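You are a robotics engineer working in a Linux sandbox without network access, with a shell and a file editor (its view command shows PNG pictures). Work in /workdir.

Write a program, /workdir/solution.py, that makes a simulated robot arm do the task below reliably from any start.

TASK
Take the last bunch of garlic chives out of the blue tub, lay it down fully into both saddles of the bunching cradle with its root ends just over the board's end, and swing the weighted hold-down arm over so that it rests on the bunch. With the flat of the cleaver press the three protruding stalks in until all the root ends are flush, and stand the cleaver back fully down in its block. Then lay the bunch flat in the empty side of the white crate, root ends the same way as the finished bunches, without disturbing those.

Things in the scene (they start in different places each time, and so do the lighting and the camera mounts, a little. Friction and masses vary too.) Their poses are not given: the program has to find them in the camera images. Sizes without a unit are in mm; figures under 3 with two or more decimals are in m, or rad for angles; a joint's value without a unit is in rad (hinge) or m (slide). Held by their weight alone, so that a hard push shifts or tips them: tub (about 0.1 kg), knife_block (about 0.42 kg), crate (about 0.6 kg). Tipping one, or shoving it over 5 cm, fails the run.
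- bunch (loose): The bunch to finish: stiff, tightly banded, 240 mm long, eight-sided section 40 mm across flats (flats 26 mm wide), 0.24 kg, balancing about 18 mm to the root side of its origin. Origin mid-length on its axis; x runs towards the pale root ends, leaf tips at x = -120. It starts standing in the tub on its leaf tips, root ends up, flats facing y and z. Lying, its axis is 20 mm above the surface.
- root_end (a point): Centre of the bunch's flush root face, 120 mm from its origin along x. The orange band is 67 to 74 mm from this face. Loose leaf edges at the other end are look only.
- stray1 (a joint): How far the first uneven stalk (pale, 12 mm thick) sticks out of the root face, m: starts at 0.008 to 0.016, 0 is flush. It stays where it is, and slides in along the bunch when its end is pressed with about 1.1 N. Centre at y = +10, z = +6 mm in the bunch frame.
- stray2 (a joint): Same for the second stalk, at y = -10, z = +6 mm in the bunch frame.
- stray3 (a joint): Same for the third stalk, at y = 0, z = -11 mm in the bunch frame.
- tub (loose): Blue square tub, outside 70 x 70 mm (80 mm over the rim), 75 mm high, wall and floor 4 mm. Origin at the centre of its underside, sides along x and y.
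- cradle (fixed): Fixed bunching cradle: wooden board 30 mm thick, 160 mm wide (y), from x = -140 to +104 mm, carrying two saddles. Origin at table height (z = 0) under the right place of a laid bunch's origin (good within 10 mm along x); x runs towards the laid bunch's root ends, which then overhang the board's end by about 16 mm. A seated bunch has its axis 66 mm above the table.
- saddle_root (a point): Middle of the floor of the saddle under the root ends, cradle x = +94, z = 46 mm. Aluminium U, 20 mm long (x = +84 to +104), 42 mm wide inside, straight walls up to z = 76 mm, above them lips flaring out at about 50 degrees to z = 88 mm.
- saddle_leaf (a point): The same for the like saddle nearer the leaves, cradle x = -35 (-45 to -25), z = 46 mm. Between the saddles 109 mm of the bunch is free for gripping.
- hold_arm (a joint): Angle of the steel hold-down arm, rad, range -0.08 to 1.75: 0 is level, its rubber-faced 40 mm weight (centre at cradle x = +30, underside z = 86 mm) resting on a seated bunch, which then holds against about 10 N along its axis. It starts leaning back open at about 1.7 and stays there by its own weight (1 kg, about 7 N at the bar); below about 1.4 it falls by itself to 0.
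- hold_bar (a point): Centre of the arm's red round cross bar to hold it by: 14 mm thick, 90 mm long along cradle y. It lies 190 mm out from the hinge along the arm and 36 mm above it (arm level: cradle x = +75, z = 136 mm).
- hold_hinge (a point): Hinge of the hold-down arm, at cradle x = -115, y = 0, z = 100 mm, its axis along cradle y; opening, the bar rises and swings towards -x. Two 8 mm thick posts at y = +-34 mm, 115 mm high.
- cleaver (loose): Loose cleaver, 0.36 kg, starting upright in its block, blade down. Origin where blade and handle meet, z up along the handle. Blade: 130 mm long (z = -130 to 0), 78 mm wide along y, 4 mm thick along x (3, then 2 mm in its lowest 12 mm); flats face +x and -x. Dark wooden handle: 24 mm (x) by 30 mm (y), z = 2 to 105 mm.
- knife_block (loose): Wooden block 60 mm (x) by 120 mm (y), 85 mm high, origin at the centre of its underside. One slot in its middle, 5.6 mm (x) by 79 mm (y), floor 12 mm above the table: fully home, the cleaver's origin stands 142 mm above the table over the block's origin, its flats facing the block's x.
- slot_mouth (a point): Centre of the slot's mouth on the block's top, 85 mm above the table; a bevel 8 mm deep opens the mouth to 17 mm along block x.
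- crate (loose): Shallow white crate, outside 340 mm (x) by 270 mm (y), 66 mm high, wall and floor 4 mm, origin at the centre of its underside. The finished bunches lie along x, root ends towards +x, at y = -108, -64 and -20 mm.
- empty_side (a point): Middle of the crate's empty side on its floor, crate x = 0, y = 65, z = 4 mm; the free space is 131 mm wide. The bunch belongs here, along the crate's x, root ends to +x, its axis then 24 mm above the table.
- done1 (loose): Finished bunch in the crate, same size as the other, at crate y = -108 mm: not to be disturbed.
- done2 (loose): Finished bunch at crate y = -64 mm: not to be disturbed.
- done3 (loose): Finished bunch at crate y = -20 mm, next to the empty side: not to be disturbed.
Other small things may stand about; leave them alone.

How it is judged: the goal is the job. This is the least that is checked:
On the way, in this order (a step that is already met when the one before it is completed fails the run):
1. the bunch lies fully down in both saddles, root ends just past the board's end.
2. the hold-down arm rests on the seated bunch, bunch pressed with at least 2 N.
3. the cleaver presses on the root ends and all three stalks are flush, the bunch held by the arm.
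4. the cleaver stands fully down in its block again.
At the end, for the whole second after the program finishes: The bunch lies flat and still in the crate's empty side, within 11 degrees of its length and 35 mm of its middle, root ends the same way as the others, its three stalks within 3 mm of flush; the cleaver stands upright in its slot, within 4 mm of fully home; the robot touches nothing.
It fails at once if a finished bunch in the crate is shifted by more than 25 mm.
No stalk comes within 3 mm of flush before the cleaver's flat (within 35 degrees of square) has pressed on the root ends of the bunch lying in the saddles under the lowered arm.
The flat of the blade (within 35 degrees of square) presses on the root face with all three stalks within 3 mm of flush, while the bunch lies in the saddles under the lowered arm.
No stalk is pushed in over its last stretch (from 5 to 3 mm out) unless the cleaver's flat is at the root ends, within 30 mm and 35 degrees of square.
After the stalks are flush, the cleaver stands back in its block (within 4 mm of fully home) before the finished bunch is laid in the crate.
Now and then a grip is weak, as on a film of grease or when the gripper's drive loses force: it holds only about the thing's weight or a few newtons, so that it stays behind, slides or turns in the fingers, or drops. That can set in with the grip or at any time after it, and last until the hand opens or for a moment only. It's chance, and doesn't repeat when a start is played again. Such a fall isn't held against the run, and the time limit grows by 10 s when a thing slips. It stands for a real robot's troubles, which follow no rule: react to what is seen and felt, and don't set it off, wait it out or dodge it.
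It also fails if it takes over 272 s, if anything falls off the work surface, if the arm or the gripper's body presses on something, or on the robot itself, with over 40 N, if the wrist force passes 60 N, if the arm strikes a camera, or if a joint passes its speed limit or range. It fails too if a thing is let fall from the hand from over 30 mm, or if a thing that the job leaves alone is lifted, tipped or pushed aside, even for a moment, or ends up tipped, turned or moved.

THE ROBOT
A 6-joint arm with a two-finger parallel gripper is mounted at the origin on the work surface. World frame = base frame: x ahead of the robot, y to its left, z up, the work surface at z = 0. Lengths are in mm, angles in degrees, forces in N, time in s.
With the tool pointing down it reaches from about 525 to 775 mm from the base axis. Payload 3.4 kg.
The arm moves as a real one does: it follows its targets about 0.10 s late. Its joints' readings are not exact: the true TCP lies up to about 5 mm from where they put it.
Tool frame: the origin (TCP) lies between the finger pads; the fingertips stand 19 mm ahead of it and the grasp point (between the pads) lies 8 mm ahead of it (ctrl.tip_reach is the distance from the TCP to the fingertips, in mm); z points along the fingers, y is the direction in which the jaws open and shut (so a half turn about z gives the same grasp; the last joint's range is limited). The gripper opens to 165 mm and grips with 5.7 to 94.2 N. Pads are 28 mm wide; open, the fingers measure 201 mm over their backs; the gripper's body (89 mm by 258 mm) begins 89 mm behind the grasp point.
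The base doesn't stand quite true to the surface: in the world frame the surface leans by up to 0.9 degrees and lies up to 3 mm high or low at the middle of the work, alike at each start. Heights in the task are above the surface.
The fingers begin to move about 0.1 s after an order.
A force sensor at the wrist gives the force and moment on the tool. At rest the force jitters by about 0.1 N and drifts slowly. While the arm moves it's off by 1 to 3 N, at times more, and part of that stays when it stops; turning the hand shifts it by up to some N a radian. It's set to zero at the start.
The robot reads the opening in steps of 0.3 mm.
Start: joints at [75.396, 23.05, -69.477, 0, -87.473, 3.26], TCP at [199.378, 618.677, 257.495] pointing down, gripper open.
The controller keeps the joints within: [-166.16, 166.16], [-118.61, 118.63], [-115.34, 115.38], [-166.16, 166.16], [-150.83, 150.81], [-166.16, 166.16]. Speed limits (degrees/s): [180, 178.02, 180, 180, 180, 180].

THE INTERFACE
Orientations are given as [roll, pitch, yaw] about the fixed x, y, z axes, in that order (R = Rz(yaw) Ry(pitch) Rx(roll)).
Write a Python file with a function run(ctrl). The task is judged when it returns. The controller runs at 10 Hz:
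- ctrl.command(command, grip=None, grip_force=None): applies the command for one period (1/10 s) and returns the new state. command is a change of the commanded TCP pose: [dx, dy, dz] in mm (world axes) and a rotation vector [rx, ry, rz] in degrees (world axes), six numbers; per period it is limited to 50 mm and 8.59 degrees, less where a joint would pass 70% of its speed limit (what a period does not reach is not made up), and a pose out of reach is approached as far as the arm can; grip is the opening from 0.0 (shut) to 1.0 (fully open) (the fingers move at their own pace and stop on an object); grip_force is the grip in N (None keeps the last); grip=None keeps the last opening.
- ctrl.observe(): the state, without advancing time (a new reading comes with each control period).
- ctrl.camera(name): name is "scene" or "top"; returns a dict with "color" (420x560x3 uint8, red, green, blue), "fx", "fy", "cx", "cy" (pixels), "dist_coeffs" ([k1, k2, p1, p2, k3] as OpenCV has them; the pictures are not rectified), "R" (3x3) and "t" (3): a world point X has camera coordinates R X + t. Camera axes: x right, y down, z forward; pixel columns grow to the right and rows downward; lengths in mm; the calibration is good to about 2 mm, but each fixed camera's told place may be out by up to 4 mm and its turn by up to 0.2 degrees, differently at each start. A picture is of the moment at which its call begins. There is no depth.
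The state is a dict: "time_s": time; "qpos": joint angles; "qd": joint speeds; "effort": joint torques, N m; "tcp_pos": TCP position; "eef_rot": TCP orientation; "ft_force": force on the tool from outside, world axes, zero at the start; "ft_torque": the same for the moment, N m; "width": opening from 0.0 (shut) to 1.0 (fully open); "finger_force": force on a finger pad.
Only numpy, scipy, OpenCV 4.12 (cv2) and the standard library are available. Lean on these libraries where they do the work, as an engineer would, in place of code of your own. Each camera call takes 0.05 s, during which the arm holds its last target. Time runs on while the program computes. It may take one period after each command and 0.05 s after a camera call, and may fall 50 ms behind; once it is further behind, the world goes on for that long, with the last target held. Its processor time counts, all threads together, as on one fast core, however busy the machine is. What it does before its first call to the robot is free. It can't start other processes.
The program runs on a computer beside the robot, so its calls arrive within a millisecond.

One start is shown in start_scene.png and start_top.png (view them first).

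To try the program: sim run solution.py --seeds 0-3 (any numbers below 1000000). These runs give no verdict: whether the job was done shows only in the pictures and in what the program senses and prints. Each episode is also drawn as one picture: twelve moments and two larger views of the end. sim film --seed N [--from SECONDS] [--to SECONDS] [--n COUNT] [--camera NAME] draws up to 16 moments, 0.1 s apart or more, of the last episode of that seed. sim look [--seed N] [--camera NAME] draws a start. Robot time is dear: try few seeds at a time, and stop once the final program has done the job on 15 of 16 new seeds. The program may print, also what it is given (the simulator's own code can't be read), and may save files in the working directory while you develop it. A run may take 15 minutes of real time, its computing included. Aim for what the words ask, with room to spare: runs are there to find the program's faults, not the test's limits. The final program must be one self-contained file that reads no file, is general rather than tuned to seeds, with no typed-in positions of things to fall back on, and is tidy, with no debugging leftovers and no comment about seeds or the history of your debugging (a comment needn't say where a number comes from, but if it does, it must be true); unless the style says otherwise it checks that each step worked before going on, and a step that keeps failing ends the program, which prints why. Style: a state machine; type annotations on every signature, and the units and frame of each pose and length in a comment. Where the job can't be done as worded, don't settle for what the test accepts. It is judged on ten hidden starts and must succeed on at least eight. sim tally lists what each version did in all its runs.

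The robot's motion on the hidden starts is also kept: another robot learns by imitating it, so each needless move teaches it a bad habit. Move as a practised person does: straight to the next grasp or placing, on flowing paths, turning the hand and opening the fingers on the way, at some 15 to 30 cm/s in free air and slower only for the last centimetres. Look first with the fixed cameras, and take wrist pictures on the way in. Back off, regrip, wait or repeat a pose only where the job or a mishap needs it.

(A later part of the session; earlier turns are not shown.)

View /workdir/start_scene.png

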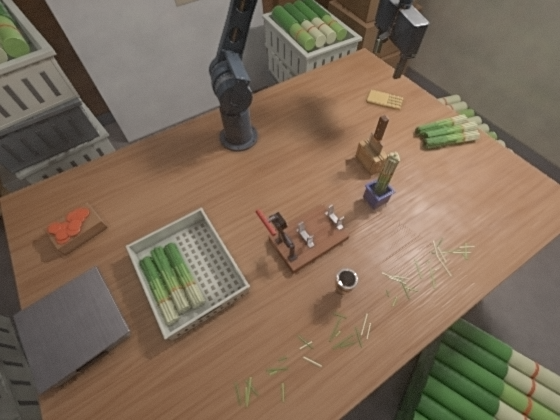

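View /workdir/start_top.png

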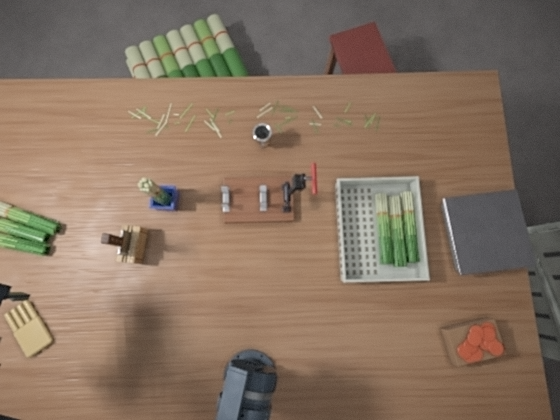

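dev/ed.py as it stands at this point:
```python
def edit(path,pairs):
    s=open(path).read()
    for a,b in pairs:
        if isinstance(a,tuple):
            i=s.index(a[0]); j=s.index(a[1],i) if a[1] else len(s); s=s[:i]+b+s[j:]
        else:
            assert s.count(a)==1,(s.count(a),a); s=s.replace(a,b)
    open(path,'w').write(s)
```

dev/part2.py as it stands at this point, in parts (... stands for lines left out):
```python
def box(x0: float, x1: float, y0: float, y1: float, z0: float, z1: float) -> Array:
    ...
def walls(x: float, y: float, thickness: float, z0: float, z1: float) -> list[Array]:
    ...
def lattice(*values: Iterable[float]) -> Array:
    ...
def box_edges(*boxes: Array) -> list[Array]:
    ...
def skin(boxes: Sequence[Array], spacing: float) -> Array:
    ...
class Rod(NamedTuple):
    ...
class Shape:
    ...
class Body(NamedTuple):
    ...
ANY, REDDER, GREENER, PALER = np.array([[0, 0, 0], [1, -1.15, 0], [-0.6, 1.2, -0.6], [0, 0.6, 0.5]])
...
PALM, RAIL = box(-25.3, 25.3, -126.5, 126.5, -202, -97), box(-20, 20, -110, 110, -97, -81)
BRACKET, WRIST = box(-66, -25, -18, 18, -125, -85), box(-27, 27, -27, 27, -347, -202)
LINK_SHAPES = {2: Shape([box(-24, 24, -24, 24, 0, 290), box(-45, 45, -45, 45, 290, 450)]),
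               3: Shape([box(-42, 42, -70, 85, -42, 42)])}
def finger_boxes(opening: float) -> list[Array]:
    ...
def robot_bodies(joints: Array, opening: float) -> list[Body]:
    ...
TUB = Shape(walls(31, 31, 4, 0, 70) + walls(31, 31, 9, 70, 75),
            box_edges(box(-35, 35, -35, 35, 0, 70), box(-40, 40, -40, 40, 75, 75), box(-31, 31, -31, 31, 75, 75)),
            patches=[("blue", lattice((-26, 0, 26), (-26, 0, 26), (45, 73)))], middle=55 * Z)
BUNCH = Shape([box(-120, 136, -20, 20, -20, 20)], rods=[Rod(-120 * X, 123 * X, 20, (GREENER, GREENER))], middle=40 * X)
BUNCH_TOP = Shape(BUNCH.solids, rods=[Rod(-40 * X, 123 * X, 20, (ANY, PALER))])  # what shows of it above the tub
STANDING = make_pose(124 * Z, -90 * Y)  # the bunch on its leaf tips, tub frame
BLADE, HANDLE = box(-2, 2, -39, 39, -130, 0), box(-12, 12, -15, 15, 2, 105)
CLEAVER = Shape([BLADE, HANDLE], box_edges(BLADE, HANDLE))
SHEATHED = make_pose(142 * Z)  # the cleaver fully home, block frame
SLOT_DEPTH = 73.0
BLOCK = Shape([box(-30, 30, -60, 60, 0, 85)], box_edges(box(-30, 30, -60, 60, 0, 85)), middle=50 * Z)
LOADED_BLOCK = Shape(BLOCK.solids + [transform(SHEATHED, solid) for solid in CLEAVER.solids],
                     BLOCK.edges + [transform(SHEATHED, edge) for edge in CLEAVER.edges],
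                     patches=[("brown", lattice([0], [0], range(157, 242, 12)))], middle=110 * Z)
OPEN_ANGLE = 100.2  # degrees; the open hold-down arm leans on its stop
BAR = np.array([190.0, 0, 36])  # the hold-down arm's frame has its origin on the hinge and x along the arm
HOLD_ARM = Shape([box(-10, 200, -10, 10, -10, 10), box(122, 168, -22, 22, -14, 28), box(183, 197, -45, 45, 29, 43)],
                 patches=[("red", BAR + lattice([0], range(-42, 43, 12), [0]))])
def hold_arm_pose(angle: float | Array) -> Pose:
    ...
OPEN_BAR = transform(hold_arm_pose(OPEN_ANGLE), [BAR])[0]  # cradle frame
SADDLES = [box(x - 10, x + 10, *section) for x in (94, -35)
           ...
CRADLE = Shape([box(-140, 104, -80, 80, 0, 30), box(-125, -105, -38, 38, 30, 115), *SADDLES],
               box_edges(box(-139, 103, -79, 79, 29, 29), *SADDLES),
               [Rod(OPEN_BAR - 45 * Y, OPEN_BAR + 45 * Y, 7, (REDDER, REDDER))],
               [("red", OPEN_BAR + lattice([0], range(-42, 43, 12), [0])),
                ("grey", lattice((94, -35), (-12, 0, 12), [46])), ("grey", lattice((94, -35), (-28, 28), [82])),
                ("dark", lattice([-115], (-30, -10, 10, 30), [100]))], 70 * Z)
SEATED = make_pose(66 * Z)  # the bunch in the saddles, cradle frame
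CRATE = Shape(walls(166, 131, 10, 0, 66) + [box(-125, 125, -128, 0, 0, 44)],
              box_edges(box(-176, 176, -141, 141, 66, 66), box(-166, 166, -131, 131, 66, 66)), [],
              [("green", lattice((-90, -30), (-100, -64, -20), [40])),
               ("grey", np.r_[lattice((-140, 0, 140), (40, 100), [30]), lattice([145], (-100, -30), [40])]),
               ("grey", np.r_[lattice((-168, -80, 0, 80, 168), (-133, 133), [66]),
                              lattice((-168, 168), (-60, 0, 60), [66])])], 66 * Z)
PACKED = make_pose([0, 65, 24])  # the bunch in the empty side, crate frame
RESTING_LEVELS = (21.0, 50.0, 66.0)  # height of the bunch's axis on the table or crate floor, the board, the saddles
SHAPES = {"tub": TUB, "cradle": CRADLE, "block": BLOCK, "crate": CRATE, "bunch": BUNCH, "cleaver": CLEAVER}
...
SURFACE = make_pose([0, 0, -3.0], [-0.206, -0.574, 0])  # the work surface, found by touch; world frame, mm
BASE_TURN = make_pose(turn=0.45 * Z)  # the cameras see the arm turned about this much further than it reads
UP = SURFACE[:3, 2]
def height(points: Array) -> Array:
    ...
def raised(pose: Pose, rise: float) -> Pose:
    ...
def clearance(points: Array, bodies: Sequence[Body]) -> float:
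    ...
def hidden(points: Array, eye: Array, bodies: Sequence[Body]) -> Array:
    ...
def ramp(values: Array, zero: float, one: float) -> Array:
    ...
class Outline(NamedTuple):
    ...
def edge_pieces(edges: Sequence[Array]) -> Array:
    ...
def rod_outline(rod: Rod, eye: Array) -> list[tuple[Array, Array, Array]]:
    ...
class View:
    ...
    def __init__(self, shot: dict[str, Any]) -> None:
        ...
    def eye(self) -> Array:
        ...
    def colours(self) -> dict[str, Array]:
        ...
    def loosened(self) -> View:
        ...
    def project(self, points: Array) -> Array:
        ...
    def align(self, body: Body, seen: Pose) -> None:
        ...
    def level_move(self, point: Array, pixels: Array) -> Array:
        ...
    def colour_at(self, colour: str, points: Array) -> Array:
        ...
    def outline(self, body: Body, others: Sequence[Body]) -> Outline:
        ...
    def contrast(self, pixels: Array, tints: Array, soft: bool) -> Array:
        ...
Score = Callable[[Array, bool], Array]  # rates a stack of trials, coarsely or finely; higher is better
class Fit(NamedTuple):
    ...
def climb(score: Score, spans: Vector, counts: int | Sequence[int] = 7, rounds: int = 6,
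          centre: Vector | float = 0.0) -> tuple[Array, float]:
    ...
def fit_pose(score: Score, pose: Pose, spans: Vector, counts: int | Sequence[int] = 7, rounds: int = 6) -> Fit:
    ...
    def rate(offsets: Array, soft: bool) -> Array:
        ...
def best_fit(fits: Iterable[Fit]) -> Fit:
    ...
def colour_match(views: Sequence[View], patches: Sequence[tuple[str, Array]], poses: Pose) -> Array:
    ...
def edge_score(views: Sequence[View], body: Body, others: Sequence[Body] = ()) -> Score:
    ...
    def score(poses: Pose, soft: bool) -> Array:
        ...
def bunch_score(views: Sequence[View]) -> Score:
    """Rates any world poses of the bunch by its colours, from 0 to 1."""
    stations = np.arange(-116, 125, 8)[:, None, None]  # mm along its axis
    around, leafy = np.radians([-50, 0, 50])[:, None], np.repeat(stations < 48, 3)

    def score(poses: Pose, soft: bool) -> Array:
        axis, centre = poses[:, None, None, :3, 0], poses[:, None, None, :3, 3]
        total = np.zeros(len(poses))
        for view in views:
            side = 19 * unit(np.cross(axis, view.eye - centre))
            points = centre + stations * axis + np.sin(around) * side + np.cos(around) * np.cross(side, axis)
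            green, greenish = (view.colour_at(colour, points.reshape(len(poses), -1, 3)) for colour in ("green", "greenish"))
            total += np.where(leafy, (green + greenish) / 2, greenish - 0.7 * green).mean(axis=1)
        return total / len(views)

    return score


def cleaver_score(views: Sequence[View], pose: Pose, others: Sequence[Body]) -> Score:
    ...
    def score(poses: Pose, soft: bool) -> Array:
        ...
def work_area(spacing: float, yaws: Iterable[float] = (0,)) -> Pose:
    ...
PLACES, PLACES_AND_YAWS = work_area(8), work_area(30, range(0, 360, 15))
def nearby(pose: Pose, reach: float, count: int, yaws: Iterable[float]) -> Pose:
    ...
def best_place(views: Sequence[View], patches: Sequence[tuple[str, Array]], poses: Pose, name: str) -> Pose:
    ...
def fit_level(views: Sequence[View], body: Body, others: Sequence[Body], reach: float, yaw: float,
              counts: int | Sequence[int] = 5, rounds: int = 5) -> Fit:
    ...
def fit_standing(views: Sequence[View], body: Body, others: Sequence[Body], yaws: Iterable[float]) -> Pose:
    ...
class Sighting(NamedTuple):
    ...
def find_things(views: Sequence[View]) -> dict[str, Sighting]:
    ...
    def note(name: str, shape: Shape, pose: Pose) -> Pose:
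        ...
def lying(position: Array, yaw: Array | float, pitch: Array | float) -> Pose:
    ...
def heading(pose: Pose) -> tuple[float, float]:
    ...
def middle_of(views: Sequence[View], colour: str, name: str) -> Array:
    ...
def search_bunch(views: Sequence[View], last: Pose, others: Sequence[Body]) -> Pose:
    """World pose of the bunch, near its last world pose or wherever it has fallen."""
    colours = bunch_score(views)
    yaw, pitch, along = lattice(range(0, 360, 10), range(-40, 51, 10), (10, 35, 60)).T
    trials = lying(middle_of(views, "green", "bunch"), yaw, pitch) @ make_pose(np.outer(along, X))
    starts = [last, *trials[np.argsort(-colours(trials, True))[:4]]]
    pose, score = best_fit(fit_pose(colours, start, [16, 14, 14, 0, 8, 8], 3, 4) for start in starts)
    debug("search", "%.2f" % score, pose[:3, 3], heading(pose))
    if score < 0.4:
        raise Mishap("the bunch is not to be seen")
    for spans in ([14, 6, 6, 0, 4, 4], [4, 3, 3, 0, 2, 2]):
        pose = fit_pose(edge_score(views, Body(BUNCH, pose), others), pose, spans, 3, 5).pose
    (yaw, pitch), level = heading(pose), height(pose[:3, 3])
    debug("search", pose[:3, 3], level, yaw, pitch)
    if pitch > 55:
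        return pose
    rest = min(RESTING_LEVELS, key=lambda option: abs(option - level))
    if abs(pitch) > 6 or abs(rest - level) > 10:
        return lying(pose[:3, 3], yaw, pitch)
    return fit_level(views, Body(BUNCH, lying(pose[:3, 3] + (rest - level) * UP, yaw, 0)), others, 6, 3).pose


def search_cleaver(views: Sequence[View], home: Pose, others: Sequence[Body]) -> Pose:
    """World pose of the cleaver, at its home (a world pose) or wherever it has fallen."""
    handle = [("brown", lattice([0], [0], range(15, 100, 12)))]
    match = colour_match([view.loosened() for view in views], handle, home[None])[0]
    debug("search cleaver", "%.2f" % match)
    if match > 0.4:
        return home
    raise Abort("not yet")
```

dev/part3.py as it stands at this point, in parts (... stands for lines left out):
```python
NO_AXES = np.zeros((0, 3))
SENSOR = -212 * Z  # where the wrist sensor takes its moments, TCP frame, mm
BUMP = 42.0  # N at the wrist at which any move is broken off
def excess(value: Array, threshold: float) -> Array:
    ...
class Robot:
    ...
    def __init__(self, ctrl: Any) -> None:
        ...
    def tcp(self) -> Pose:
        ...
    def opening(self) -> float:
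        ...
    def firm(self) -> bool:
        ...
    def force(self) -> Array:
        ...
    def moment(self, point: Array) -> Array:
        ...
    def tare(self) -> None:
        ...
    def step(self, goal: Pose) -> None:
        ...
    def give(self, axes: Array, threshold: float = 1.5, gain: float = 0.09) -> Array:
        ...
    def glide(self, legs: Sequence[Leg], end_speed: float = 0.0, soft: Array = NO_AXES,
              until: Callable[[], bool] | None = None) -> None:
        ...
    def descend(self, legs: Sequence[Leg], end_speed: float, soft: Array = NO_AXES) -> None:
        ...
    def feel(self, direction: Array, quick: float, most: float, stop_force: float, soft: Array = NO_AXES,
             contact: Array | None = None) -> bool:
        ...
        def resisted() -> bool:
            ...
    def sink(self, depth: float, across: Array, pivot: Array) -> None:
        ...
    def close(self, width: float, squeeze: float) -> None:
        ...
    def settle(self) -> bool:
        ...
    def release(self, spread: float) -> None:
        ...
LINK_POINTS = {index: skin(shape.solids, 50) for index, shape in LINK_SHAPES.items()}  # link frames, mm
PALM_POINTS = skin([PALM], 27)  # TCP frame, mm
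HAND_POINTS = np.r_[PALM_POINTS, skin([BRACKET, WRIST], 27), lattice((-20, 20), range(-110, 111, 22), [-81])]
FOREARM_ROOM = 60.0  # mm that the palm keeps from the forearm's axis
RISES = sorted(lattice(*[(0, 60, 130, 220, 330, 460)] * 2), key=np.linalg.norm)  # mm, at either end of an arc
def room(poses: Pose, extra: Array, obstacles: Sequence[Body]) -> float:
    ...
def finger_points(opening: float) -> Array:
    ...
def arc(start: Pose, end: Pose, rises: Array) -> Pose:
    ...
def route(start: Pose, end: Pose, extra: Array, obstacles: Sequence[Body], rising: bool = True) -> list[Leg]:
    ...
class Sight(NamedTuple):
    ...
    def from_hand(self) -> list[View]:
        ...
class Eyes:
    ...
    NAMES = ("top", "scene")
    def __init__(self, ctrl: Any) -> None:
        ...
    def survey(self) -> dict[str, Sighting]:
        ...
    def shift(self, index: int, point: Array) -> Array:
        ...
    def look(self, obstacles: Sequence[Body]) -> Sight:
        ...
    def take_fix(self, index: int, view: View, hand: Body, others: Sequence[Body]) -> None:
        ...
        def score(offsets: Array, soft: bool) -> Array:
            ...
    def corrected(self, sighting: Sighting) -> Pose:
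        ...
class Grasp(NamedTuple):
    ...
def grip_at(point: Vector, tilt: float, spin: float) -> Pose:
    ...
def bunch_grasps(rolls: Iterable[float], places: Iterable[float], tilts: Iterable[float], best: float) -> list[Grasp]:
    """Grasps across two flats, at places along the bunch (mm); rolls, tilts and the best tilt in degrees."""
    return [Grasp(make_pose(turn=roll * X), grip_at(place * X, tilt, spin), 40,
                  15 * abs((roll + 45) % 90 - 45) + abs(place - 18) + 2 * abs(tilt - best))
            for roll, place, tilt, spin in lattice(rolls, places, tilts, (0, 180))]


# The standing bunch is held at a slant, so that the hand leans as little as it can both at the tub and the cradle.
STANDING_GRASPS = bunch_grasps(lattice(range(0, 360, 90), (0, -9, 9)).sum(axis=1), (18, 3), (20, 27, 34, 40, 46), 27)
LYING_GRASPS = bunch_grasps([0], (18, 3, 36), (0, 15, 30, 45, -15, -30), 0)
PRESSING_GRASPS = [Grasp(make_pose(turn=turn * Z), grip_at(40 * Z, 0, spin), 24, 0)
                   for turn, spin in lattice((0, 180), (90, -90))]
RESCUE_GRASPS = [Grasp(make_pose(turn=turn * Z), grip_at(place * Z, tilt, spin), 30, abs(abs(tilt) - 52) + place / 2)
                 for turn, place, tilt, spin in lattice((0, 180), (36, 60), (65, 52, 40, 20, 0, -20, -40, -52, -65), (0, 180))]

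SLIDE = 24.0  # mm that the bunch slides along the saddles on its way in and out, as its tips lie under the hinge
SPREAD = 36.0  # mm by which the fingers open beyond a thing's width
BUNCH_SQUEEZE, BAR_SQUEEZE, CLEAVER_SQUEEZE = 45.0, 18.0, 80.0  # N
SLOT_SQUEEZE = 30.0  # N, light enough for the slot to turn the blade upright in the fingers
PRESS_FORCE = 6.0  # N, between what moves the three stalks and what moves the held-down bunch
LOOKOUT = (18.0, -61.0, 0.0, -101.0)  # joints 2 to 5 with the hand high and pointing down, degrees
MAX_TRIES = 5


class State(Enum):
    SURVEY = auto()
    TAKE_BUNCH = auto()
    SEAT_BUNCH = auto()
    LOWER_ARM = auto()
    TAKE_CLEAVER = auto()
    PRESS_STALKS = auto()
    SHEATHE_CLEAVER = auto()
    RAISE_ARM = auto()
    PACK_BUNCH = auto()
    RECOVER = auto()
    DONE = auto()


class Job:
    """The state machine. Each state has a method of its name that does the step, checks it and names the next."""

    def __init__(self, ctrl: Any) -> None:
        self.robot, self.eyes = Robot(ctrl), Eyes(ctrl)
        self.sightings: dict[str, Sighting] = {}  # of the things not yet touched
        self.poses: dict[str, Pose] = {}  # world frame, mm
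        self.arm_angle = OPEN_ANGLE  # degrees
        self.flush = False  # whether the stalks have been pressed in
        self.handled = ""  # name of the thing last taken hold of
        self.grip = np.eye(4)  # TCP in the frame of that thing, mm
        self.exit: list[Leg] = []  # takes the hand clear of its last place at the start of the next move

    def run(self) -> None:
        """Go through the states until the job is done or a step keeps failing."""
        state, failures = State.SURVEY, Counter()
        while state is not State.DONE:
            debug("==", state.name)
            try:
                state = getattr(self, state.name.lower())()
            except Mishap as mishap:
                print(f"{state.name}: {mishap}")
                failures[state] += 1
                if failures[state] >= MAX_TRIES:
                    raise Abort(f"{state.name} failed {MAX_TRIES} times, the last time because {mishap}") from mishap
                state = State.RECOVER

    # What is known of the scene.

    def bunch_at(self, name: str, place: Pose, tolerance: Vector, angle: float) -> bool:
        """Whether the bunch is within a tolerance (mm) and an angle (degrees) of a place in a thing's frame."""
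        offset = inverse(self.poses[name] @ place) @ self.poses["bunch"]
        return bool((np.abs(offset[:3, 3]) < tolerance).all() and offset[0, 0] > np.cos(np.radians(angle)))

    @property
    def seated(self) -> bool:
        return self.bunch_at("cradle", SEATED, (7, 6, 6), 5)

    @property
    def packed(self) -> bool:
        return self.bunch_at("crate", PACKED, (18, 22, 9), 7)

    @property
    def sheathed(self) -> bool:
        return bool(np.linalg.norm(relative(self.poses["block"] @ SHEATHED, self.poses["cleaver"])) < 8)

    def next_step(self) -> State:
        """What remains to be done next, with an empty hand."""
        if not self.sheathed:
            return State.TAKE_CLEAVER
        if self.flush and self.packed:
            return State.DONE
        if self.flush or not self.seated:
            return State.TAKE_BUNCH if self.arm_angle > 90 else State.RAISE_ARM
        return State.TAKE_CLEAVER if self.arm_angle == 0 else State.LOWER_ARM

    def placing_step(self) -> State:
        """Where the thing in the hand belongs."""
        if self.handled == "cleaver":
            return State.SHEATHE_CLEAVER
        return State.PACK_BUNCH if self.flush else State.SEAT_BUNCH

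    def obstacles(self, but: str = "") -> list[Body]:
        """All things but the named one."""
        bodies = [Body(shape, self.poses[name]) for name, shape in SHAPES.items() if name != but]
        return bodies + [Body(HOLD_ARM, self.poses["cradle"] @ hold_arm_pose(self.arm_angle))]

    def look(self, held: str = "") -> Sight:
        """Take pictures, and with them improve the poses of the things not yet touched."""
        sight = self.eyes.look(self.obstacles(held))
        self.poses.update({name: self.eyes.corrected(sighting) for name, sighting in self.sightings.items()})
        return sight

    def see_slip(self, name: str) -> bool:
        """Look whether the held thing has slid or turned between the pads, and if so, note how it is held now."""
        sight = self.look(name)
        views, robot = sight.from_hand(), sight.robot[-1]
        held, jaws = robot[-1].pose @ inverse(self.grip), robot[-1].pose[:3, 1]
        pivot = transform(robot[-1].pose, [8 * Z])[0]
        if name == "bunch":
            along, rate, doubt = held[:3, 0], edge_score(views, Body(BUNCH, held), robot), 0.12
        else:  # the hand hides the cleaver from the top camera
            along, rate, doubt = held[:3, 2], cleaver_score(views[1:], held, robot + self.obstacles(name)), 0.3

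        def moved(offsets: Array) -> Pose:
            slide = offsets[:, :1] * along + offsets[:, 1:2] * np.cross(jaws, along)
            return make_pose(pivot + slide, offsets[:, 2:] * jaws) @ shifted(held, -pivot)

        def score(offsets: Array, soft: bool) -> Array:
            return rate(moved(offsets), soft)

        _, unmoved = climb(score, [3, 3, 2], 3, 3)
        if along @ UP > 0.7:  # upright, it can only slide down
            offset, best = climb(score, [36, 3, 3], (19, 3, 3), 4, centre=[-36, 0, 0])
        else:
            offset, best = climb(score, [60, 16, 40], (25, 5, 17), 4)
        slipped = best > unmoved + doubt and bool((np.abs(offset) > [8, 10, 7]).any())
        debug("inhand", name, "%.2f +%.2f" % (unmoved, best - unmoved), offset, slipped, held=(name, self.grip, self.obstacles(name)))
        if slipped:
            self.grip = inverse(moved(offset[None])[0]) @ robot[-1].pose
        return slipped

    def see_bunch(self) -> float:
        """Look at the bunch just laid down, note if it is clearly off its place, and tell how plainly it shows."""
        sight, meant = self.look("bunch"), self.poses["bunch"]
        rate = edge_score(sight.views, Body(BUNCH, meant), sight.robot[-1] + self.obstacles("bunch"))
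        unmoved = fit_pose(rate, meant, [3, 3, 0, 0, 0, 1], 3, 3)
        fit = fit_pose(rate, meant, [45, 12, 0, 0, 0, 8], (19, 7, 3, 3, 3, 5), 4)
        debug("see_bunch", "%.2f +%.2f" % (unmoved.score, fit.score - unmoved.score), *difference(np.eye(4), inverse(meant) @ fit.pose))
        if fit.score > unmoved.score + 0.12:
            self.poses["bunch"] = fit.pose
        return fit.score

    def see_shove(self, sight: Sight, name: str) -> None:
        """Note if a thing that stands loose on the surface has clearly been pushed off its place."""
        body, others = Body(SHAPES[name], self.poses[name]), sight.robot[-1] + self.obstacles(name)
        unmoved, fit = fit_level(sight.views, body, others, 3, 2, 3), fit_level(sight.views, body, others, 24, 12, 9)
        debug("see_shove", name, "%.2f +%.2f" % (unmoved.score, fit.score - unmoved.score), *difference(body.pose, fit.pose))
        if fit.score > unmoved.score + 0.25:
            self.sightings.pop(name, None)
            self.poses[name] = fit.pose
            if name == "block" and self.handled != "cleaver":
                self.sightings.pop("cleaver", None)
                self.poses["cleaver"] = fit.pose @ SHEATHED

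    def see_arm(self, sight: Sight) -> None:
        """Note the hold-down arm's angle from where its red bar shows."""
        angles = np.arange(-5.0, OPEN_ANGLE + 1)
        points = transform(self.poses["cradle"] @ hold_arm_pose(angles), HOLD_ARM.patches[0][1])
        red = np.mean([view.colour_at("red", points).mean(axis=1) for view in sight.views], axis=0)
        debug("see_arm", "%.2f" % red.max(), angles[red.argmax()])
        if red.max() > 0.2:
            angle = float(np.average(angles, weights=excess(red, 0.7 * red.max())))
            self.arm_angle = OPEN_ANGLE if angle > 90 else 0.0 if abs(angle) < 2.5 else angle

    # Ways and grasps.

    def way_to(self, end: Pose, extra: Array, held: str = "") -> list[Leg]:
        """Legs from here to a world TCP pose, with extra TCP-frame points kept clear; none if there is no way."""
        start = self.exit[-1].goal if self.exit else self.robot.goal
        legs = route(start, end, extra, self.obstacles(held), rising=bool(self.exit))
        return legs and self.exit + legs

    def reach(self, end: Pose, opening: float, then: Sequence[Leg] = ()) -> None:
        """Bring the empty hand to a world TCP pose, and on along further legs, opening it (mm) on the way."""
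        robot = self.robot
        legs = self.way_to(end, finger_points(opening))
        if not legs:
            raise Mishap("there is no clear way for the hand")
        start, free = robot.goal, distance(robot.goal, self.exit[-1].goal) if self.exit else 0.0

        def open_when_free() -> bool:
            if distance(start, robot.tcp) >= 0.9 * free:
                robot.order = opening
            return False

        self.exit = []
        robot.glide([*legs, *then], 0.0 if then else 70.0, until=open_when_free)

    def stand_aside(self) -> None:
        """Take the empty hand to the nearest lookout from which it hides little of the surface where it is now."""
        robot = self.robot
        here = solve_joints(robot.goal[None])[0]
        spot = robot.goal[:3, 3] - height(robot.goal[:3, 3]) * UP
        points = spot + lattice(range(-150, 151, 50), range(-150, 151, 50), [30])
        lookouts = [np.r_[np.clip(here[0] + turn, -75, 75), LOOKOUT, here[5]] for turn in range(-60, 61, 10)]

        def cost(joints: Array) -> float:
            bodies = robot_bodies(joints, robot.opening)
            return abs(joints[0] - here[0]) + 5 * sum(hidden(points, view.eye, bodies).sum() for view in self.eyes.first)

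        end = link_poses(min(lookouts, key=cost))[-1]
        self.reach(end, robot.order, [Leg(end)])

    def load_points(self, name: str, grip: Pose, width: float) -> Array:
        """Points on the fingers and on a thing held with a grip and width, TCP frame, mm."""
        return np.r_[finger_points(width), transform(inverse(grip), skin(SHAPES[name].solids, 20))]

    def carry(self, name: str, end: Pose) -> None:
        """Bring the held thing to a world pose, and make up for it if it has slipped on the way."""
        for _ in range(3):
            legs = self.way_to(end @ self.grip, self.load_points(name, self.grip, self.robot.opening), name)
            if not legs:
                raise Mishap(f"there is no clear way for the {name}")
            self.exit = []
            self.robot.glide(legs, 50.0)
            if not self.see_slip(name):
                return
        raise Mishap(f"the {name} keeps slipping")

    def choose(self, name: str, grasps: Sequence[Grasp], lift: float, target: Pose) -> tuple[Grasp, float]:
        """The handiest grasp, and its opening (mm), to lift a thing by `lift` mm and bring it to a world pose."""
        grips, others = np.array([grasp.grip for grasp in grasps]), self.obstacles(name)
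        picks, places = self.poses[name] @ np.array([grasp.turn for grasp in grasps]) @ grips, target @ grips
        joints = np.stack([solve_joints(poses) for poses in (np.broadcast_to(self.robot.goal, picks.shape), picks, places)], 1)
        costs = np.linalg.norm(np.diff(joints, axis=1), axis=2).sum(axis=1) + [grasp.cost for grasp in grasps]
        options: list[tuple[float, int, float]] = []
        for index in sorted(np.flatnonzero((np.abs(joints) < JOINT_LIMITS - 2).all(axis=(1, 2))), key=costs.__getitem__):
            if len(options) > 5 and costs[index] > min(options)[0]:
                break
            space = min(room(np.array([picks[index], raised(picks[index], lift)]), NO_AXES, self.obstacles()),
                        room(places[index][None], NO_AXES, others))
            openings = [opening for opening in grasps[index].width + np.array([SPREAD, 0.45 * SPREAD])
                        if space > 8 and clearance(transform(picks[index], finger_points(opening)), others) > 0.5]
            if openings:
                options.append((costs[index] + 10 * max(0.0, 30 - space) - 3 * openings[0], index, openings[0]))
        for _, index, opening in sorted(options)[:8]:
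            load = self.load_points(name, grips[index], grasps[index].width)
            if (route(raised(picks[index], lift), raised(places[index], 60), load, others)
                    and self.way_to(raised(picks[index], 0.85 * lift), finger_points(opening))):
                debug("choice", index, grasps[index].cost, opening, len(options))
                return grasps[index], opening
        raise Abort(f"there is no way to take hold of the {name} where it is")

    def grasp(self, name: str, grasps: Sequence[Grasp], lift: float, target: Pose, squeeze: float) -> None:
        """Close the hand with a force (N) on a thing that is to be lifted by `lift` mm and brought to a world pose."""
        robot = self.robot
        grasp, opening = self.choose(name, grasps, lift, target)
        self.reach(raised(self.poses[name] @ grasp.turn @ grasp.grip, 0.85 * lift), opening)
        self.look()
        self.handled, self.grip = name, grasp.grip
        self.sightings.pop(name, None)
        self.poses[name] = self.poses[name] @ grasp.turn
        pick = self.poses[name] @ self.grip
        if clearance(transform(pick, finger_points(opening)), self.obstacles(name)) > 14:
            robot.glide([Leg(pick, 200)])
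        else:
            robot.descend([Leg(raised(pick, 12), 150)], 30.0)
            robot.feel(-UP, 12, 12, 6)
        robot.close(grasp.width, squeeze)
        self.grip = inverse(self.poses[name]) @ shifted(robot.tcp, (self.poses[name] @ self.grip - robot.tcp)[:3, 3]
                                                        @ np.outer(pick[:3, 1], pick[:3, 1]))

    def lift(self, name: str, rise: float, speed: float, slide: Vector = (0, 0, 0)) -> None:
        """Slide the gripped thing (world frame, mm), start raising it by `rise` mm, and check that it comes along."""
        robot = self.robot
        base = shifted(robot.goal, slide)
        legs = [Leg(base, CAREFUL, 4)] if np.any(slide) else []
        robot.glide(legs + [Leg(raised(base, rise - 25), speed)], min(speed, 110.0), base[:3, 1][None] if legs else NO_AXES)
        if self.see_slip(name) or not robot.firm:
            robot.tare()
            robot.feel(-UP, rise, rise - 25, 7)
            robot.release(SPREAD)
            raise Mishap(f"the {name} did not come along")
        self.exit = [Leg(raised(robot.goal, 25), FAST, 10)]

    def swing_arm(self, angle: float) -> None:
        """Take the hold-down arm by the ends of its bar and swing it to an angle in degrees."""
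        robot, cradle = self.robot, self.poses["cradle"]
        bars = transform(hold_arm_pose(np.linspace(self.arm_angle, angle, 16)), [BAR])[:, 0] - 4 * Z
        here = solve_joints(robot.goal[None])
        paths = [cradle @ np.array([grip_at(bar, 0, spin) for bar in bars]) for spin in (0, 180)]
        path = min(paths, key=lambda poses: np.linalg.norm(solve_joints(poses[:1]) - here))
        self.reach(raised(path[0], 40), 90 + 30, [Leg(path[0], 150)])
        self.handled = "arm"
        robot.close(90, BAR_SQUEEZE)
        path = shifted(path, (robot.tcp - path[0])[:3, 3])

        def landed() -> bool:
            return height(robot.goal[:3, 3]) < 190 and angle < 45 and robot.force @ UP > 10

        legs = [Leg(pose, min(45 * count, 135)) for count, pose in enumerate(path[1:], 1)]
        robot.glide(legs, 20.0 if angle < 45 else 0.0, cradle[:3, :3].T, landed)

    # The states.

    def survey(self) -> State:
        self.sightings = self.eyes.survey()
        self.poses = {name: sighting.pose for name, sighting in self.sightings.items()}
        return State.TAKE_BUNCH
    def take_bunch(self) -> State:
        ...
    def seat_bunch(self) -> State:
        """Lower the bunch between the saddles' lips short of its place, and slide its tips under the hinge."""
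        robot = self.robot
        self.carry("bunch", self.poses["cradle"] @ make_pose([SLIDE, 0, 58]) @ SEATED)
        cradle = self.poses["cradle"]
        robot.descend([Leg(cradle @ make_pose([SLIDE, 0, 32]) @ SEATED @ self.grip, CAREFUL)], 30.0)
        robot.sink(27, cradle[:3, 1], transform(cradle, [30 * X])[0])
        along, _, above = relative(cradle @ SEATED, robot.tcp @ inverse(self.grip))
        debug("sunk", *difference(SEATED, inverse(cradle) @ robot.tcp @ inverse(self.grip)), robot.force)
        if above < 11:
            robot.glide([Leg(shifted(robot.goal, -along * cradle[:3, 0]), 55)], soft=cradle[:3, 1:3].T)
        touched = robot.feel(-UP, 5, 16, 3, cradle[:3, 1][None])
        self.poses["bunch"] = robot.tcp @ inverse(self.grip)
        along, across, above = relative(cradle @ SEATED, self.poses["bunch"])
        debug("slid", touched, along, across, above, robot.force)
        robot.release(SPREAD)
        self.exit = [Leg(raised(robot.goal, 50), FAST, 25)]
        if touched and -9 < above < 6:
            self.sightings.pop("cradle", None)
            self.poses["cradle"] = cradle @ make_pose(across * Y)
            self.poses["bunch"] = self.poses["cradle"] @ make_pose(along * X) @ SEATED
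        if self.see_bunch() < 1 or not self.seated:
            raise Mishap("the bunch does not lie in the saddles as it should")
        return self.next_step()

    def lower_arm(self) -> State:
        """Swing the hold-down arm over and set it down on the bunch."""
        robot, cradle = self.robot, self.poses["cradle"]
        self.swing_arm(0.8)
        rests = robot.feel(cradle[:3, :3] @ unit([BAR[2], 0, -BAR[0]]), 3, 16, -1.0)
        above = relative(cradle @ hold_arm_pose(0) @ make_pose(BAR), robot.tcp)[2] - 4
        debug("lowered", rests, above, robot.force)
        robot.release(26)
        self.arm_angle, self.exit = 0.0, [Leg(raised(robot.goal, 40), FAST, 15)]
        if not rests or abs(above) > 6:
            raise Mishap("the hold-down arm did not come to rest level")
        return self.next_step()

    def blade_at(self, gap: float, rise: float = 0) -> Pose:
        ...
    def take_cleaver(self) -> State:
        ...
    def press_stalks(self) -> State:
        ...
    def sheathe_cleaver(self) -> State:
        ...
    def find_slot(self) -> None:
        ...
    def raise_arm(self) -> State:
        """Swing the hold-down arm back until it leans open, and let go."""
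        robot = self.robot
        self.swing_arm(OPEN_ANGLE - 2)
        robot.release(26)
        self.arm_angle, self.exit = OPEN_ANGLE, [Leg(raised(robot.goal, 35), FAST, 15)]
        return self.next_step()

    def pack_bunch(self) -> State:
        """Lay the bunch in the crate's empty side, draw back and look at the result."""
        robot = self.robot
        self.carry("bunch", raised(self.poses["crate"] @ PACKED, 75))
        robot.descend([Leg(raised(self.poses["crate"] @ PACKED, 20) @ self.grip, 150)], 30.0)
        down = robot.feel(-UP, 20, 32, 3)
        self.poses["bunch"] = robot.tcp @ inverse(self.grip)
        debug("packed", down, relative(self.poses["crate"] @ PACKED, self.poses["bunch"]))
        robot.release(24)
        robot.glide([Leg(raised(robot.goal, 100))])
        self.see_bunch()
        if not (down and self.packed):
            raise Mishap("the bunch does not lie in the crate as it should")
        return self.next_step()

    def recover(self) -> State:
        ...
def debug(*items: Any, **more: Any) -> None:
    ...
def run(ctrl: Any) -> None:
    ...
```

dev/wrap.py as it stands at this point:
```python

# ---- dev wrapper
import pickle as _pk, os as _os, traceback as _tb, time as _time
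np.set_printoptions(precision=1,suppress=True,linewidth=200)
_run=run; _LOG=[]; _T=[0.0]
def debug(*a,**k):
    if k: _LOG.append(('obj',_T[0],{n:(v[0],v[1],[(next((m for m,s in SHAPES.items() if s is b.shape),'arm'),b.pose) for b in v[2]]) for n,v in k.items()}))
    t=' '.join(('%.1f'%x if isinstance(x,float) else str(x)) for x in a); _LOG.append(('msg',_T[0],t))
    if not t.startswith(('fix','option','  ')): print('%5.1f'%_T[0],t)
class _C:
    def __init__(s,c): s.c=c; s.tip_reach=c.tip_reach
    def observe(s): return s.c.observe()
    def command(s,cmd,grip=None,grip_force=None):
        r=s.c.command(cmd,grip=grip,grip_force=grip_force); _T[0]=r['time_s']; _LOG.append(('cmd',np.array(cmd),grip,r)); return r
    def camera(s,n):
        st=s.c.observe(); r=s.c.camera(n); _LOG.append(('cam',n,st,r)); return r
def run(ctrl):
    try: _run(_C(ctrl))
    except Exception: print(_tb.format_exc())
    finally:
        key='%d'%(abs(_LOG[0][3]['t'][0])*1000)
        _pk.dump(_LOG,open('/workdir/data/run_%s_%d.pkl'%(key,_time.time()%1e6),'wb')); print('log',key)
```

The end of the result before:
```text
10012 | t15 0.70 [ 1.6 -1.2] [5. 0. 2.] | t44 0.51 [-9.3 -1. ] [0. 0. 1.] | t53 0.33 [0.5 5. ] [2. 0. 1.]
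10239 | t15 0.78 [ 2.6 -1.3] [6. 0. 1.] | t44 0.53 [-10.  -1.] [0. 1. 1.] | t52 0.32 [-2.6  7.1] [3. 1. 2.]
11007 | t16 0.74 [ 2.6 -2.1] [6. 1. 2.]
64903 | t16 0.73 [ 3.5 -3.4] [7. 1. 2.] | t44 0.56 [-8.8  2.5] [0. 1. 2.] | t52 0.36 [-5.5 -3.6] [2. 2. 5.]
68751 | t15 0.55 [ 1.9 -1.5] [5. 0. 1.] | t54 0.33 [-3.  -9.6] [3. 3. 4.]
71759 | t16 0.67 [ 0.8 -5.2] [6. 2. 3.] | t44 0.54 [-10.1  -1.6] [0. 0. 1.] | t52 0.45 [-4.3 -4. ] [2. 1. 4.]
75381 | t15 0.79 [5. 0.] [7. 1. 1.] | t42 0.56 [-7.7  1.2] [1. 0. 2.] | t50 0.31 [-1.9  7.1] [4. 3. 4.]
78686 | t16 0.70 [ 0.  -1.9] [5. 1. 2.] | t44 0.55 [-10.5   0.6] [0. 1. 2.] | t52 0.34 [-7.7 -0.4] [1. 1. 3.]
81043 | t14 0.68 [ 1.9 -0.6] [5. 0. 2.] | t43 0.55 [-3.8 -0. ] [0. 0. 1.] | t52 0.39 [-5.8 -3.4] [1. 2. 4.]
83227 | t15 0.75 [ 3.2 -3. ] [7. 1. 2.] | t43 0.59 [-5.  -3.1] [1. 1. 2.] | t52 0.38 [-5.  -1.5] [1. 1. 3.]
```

```bash
cd /workdir; python3 - <<'E'
import sys; sys.path.insert(0,'dev')
from ed import edit
edit('dev/part2.py',[('np.arange(-116, 125, 8)','np.arange(-114, 127, 8)'),
('''    for spans in ([14, 6, 6, 0, 4, 4], [4, 3, 3, 0, 2, 2]):
        pose = fit_pose(edge_score(views, Body(BUNCH, pose), others), pose, spans, 3, 5).pose
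''','''    for spans in ([0, 6, 8, 0, 5, 4], [0, 3, 3, 0, 2, 2]):
        pose = fit_pose(edge_score(views, Body(BUNCH, pose), others), pose, spans, 5, 4).pose
'''),
(('    if pitch > 55:','def search_cleaver'),'''    rest = min(RESTING_LEVELS, key=lambda option: abs(option - level))
    if abs(pitch) < 6 and abs(rest - level) < 10:
        pose = lying(pose[:3, 3] + (rest - level) * UP, yaw, 0)
        pose = fit_pose(edge_score(views, Body(BUNCH, pose), others), pose, [0, 6, 0, 0, 0, 3]).pose
    elif pitch < 55:
        pose = lying(pose[:3, 3], yaw, pitch)
    return fit_pose(colours, pose, [15, 0, 0, 0, 0, 0]).pose


''')])
edit('dev/part3.py',[
(('    def see_bunch(','    def see_shove('),'''    def see_bunch(self, slack: float) -> None:
        """Look at the bunch where it was laid, and note if it lies more than `slack` mm off along its length."""
        meant = self.poses["bunch"]
        fit = fit_pose(bunch_score(self.look().views), meant, [45, 6, 0, 0, 0, 0], (19, 3, 3, 3, 3, 3), 4)
        along = relative(meant, fit.pose)[0]
        debug("see_bunch", "%.2f" % fit.score, relative(meant, fit.pose))
        if fit.score < 0.15:
            raise Mishap("the bunch is not where it was laid")
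        if abs(along) > slack:
            self.poses["bunch"] = meant @ make_pose(along * X)

'''),
('''    def reach(self, end: Pose, opening: float, then: Sequence[Leg] = ()) -> None:
        """Bring the empty hand to a world TCP pose, and on along further legs, opening it (mm) on the way."""
''','''    def reach(self, end: Pose, opening: float, end_speed: float = 70.0) -> None:
        """Bring the empty hand to a world TCP pose at a speed in mm/s, setting its opening (mm) on the way."""
'''),
('robot.glide([*legs, *then], 0.0 if then else 70.0, until=open_when_free)','robot.glide(legs, end_speed, until=open_when_free)'),
('''        end = link_poses(min(lookouts, key=cost))[-1]
        self.reach(end, robot.order, [Leg(end)])
''','''        self.reach(link_poses(min(lookouts, key=cost))[-1], robot.order, 0.0)
'''),
(('    def swing_arm(','    # The states.'),'''    def approach_bar(self, angle: float) -> Pose:
        """Bring the hand over the hold-down arm's bar; the world TCP poses that swing it to an angle in degrees."""
        bars = transform(hold_arm_pose(np.linspace(self.arm_angle, angle, 16)), [BAR])[:, 0] - 4 * Z
        here = solve_joints(self.robot.goal[None])
        paths = [self.poses["cradle"] @ np.array([grip_at(bar, 0, spin) for bar in bars]) for spin in (0, 180)]
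        path = min(paths, key=lambda poses: np.linalg.norm(solve_joints(poses[:1]) - here))
        self.reach(raised(path[0], 40), BAR_LENGTH + 30, 110.0)
        return path

    def swing_bar(self, path: Pose, end_speed: float) -> None:
        """Take the bar by its ends and lead it along world TCP poses, ending at a speed in mm/s or when it lands."""
        robot, self.handled = self.robot, "arm"
        robot.glide([Leg(path[0], 150)])
        robot.close(BAR_LENGTH, BAR_SQUEEZE)
        path = shifted(path, (robot.tcp - path[0])[:3, 3])

        def landed() -> bool:
            return height(path[-1, :3, 3]) < height(robot.goal[:3, 3]) < 190 and robot.force @ UP > 10

        legs = [Leg(pose, min(45 * count, 135)) for count, pose in enumerate(path[1:], 1)]
        robot.glide(legs, end_speed, np.eye(3), landed)

'''),
('''        if self.see_bunch() < 1 or not self.seated:
''','''        if not self.seated:
'''),
('''        self.swing_arm(0.8)
''','''        path = self.approach_bar(0.8)
        self.see_bunch(5)
        if not self.seated:
            raise Mishap("the bunch has not stayed in its place in the saddles")
        self.swing_bar(path, 20.0)
'''),
('self.swing_arm(OPEN_ANGLE - 2)','self.swing_bar(self.approach_bar(OPEN_ANGLE - 2), 0.0)'),
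('        self.see_bunch()\n','        self.see_bunch(14)\n'),
('PACKED, (18, 22, 9), 7)','PACKED, (22, 22, 9), 7)'),
('SPREAD = 36.0','BAR_LENGTH = 90.0  # mm\nSPREAD = 36.0'),
])
edit('dev/wrap.py',[
('''    t=' '.join''','''    if a[0]=='==': _N[a[1]]+=1; _S[:]=[a[1]+str(_N[a[1]]),0,0]
    if a[0]=='close': _S[2]=1; _S[1]=0
    t=' '.join'''),
('_run=run;','_N=Counter(); _S=["",0,0]; _run=run;'),
('''        r=s.c.command(''','''        _S[1]+=1
        for (state,closed,k0,k1,width,force) in FAULTS.get('%d'%(abs(_LOG[0][3]['t'][0])*1000),[]):
            if _S[0]==state and _S[2]==closed and k0<=_S[1]<k1:
                if _S[1]==k0: print('%5.1f'%_T[0],'STAGED FAULT',state)
                if width: grip=width/165
                if force: grip_force=force
        r=s.c.command('''),
])
E
cat > dev/go.sh <<'E'
#!/bin/bash
cd /workdir; cat dev/core.py dev/part2.py dev/part3.py > dev/lib.py; cat dev/lib.py dev/wrap.py > dev/try.py; echo "FAULTS=${2:-dict()}" >> dev/try.py; sim run dev/try.py --seeds $1
E
dev/go.sh 0,10,12 "{'89370':[('SEAT_BUNCH1',0,12,14,46,0)],'110079':[('TAKE_BUNCH1',1,1,8,41.5,0)],'94673':[('PRESS_STALKS1',0,8,11,30,0)]}" 2>&1
```

```text
seed 0: ran (68.07 s, 2.97 s of it while the program computed)
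  peaks (forces smoothed over 0.04 s; joint_speed as a share of its limit): {'wrist_N': 23.46, 'joint_speed': 0.31}
  printed:
      0.0 == SURVEY
      0.0 == TAKE_BUNCH
      0.0 choice 63 0.0 76.0 6
      5.8 close 39.8 45.0 [ 0.3 -0.4  0.3]
      6.5 inhand bunch 1.00 +0.01 [-8.7 -4.2  5.3] False
      6.5 == SEAT_BUNCH
      7.7 STAGED FAULT SEAT_BUNCH1
    SEAT_BUNCH: the thing slipped out of the fingers
      8.1 == RECOVER
     10.4 see_arm 0.78 100.0
     10.4 see_shove tub 2.87 +-0.00 [-1.8  1.9 -0. ] [ 0.  -0.  -0.2]
     10.4 see_shove block 1.94 +-0.00 [-1.9  1.9 -0. ] [-0.  0.  0.]
     10.4 see_shove crate 3.29 +-0.01 [-0.4 -3.8  0. ] [0. 0. 0.]
     10.4 search 0.96 [511.6 172.9  25.2] (np.float64(84.18196008579744), np.float64(-4.929150476136309))
     10.4 search [510.5 172.4  18. ] 16.5 85.3 -5.0
     10.4 == TAKE_BUNCH
     10.4 choice 1 0.0 76.0 6
     14.4 close 39.8 44.9 [ 0.2  0.2 -1.4]
     14.9 inhand bunch 2.28 +0.02 [ 8.8  0.1 -1.1] False
     14.9 == SEAT_BUNCH
     16.4 inhand bunch 2.59 +0.02 [ 8.5 -1.1  0.7] False
     18.0 sunk [24.  -0.3  5.8] [-0.  -0.  -0.3] [ 2.1 -0.1  1.3]
     19.0 slid True -0.2 -0.5 1.1 [ 0.1 -0.1 10.2]
     19.2 == LOWER_ARM
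     21.0 see_bunch 0.77 [10.8  0.9  0. ]
    LOWER_ARM: the bunch has not stayed in its place in the saddles
     21.0 == RECOVER
     23.6 see_arm 0.88 100.0
     23.6 see_shove tub 1.60 +-0.00 [-2.5  5.9 -0. ] [-0.  0.  0.]
     23.6 see_shove block 1.05 +-0.07 [  7.2 -12.1   0.1] [ 0. -0. -3.]
     23.6 see_shove crate 3.28 +0.02 [ 0.1 -1.7  0. ] [0. 0. 0.]
     23.6 search 0.78 [592.9  -5.   57.9] (np.float64(84.39063279950592), np.float64(-9.294022726757795))
     23.6 search [595.   -5.6  55.2] 52.2 82.7 -3.2
     23.6 == TAKE_BUNCH
     23.6 choice 1 0.0 76.0 6
     27.4 close 39.8 44.8 [ 3.3 -0.  15.5]
     27.9 inhand bunch 2.38 +0.08 [  2.4 -14.    3.1] False
     27.9 == SEAT_BUNCH
     28.4 inhand bunch 2.24 +0.40 [-10.5 -19.8   2.6] True
     28.9 inhand bunch 2.77 +0.00 [4.3 2.1 0.1] False
     30.5 sunk [24.1 -0.5  6. ] [ 0.  -0.   0.1] [1.7 0.5 2.6]
     31.2 slid True 0.7 -1.1 3.3 [ 0.7  3.7 15.5]
     31.4 == LOWER_ARM
     33.3 see_bunch 0.76 [6.9 2.3 0. ]
    LOWER_ARM: the bunch has not stayed in its place in the saddles
     33.3 == RECOVER
     35.9 see_arm 0.87 100.0
     35.9 see_shove tub 1.60 +-0.00 [-3.   5.6 -0.1] [ 0.  -0.  -0.4]
     35.9 see_shove block 1.04 +-0.10 [-24.3   1.1  -0.2] [-0.1  0.   6.4]
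     35.9 see_shove crate 3.24 +0.03 [-1.  -1.8 -0. ] [0. 0. 0.]
     35.9 search 0.77 [593.9  -6.2  58.5] (np.float64(85.05803707298398), np.float64(-10.796075996928186))
     35.9 search [594.6  -7.   54.1] 51.1 82.8 -2.8
     35.9 == TAKE_BUNCH
     35.9 choice 1 0.0 76.0 6
     39.7 close 39.8 44.8 [ 2.8  0.2 16.2]
     40.2 inhand bunch 2.30 +0.03 [  9.2 -14.8  -4.2] False
     40.2 == SEAT_BUNCH
     40.8 inhand bunch 2.37 +0.19 [ -9.3 -12.9 -18. ] True
     41.6 inhand bunch 2.58 +-0.00 [ 1.9  1.3 -1.1] False
     43.2 sunk [24.6  0.4  5.8] [-0.   0.  -0.4] [-1.6  0.4  0.9]
     44.2 slid True -0.9 0.3 2.3 [-3.2  0.8  5.4]
     44.4 == LOWER_ARM
     46.3 see_bunch 0.74 [ 6.2 -1.5  0. ]
     47.4 close 89.8 18.0 [-4.8  1.   1.9]
     50.8 lowered True 1.9 [-6.1  3.8  7.7]
     51.0 == TAKE_CLEAVER
     51.0 choice 0 0 60.0 2
     54.9 close 23.6 79.3 [-0.   0.2  0.9]
     56.0 inhand cleaver 3.41 +1.60 [-66.4   3.7   0. ] True
    TAKE_CLEAVER: the cleaver did not come along
     58.8 == RECOVER
     61.5 see_arm 0.77 -5.0
     61.5 see_shove tub 2.91 +-0.00 [-3.3 -2.9 -0. ] [ 0.  -0.  -0.9]
     61.5 see_shove block 1.66 +-0.00 [-3.  -1.1 -0. ] [ 0.  -0.  -0.2]
     61.5 see_shove crate 3.09 +-0.12 [-1.7 -7.9  0. ] [-0.   0.   0.3]
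     61.5 search cleaver 0.82
     61.5 == LOWER_ARM
     64.0 see_bunch 0.44 [-39.9  -3.8  -0. ]
    LOWER_ARM: the bunch has not stayed in its place in the saddles
     64.0 == RECOVER
     66.5 see_arm 0.77 -3.0
     66.5 see_shove tub 1.83 +-0.01 [-0.9 -1.2 -0. ] [-0.   0.   1.5]
     66.5 see_shove block 1.59 +-0.00 [-1.   0.3 -0. ] [-0.   0.   0.7]
     66.5 see_shove crate 3.38 +-0.00 [ 0.1 -2.3  0. ] [0. 0. 0.]
     66.5 search cleaver 0.00
    Stopped: not yet
    log 89370
seed 10: ran (20.71 s, 2.11 s of it while the program computed)
  peaks (forces smoothed over 0.04 s; joint_speed as a share of its limit): {'wrist_N': 31.29, 'joint_speed': 0.26}
  printed:
      0.0 == SURVEY
      0.0 == TAKE_BUNCH
      0.0 choice 125 14.0 76.0 6
      4.9 close 39.8 44.9 [ 1.2 -0.6  3.7]
      4.9 STAGED FAULT TAKE_BUNCH1
      5.6 inhand bunch 0.63 +0.02 [-36.7   0.5  -0.5] False
    TAKE_BUNCH: the bunch did not come along
      6.4 == RECOVER
      8.9 see_arm 0.90 101.0
      8.9 see_shove tub 2.37 +0.00 [-1.4  0.1 -0. ] [ 0.  -0.  -0.7]
      8.9 see_shove block 1.48 +-0.00 [-2.6  3.3 -0. ] [ 0.  -0.  -0.7]
      8.9 see_shove crate 2.92 +-0.01 [ 3.1 -1.9  0. ] [0. 0. 0.]
    RECOVER: the bunch is not to be seen
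      8.9 == RECOVER
     11.6 see_arm 0.96 101.0
     11.6 see_shove tub 2.54 +-0.00 [-0.9 -0.9 -0. ] [ 0.  -0.  -0.7]
     11.6 see_shove block 1.62 +-0.00 [-1.   1.7 -0. ] [ 0. -0. -1.]
     11.6 see_shove crate 3.04 +-0.00 [ 1.7 -1.   0. ] [0. 0. 0.]
    RECOVER: the bunch is not to be seen
     11.6 == RECOVER
     14.2 see_arm 0.97 101.0
     14.2 see_shove tub 2.56 +-0.00 [-0.2 -3.2  0. ] [ 0.  -0.  -0.4]
     14.2 see_shove block 1.67 +-0.00 [-0.5 -0.6 -0. ] [ 0.  -0.  -1.1]
     14.2 see_shove crate 3.20 +-0.01 [ 1.6 -3.   0. ] [0. 0. 0.]
    RECOVER: the bunch is not to be seen
     14.2 == RECOVER
     16.7 see_arm 0.98 101.0
     16.7 see_shove tub 2.54 +-0.00 [-0.4 -1.7  0. ] [ 0.  -0.  -0.5]
     16.7 see_shove block 1.65 +-0.00 [-0.9  0.5 -0. ] [ 0.  -0.  -1.3]
     16.7 see_shove crate 3.11 +-0.00 [ 1.6 -2.1  0. ] [0. 0. 0.]
    RECOVER: the bunch is not to be seen
     16.7 == RECOVER
     19.1 see_arm 0.97 101.0
     19.1 see_shove tub 2.52 +-0.00 [-0.1 -2.2  0. ] [ 0.  -0.  -0.3]
     19.1 see_shove block 1.62 +-0.00 [-0.5 -0.  -0. ] [ 0.  -0.  -1.4]
     19.1 see_shove crate 3.06 +-0.00 [ 2.2 -2.4  0. ] [0. 0. 0.]
    RECOVER: the bunch is not to be seen
    Stopped: RECOVER failed 5 times, the last time because the bunch is not to be seen
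    log 110079
seed 12: ran (29.95 s, 1.45 s of it while the program computed)
  peaks (forces smoothed over 0.04 s; joint_speed as a share of its limit): {'wrist_N': 24.13, 'joint_speed': 0.32}
  printed:
      0.0 == SURVEY
      0.0 == TAKE_BUNCH
      0.0 choice 63 0.0 76.0 6
      6.4 close 40.4 44.8 [ 0.1 -1.   1.6]
      7.1 inhand bunch 0.96 +0.00 [-8.4 -1.1 -0.5] False
      7.1 == SEAT_BUNCH
      9.4 inhand bunch 2.65 +0.01 [1.2 3.8 5. ] False
     11.0 sunk [24.7  1.   5.7] [ 0.1  0.  -0.1] [-4.5  0.6  1.9]
     12.6 slid True -1.3 1.4 -1.9 [-9.6  5.8 15.8]
     12.8 == LOWER_ARM
     14.7 see_bunch 0.72 [0.8 0.  0. ]
     15.8 close 89.8 18.0 [-0.1  0.3  1.2]
     19.2 lowered True 1.5 [-4.8  2.9  2.8]
     19.4 == TAKE_CLEAVER
     19.4 choice 0 0 60.0 4
     23.2 close 23.6 79.9 [-0.1  0.   0.4]
     24.3 inhand cleaver 3.53 +0.01 [-2.1  2.5  0.7] False
     24.3 drawn 42.4
     24.3 == PRESS_STALKS
     25.1 STAGED FAULT PRESS_STALKS1
    PRESS_STALKS: the thing slipped out of the fingers
     25.6 == RECOVER
     28.3 see_arm 0.55 -2.0
     28.3 see_shove tub 2.27 +0.71 [11.9  5.5  0.1] [-0.1  0.  13.9]
     28.3 see_shove block 1.75 +-0.00 [-0.5 -0.5 -0. ] [ 0.  -0.  -1.6]
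     28.3 see_shove crate 3.58 +-0.00 [-0.9 -0.9 -0. ] [0. 0. 0.]
     28.3 search cleaver 0.00
    Stopped: not yet
    log 94673
seed 0 drawn, picture: /workdir/pics/film_50_0.png
seed 10 drawn, picture: /workdir/pics/film_50_10.png
seed 12 drawn, picture: /workdir/pics/film_50_12.png
3 run
```

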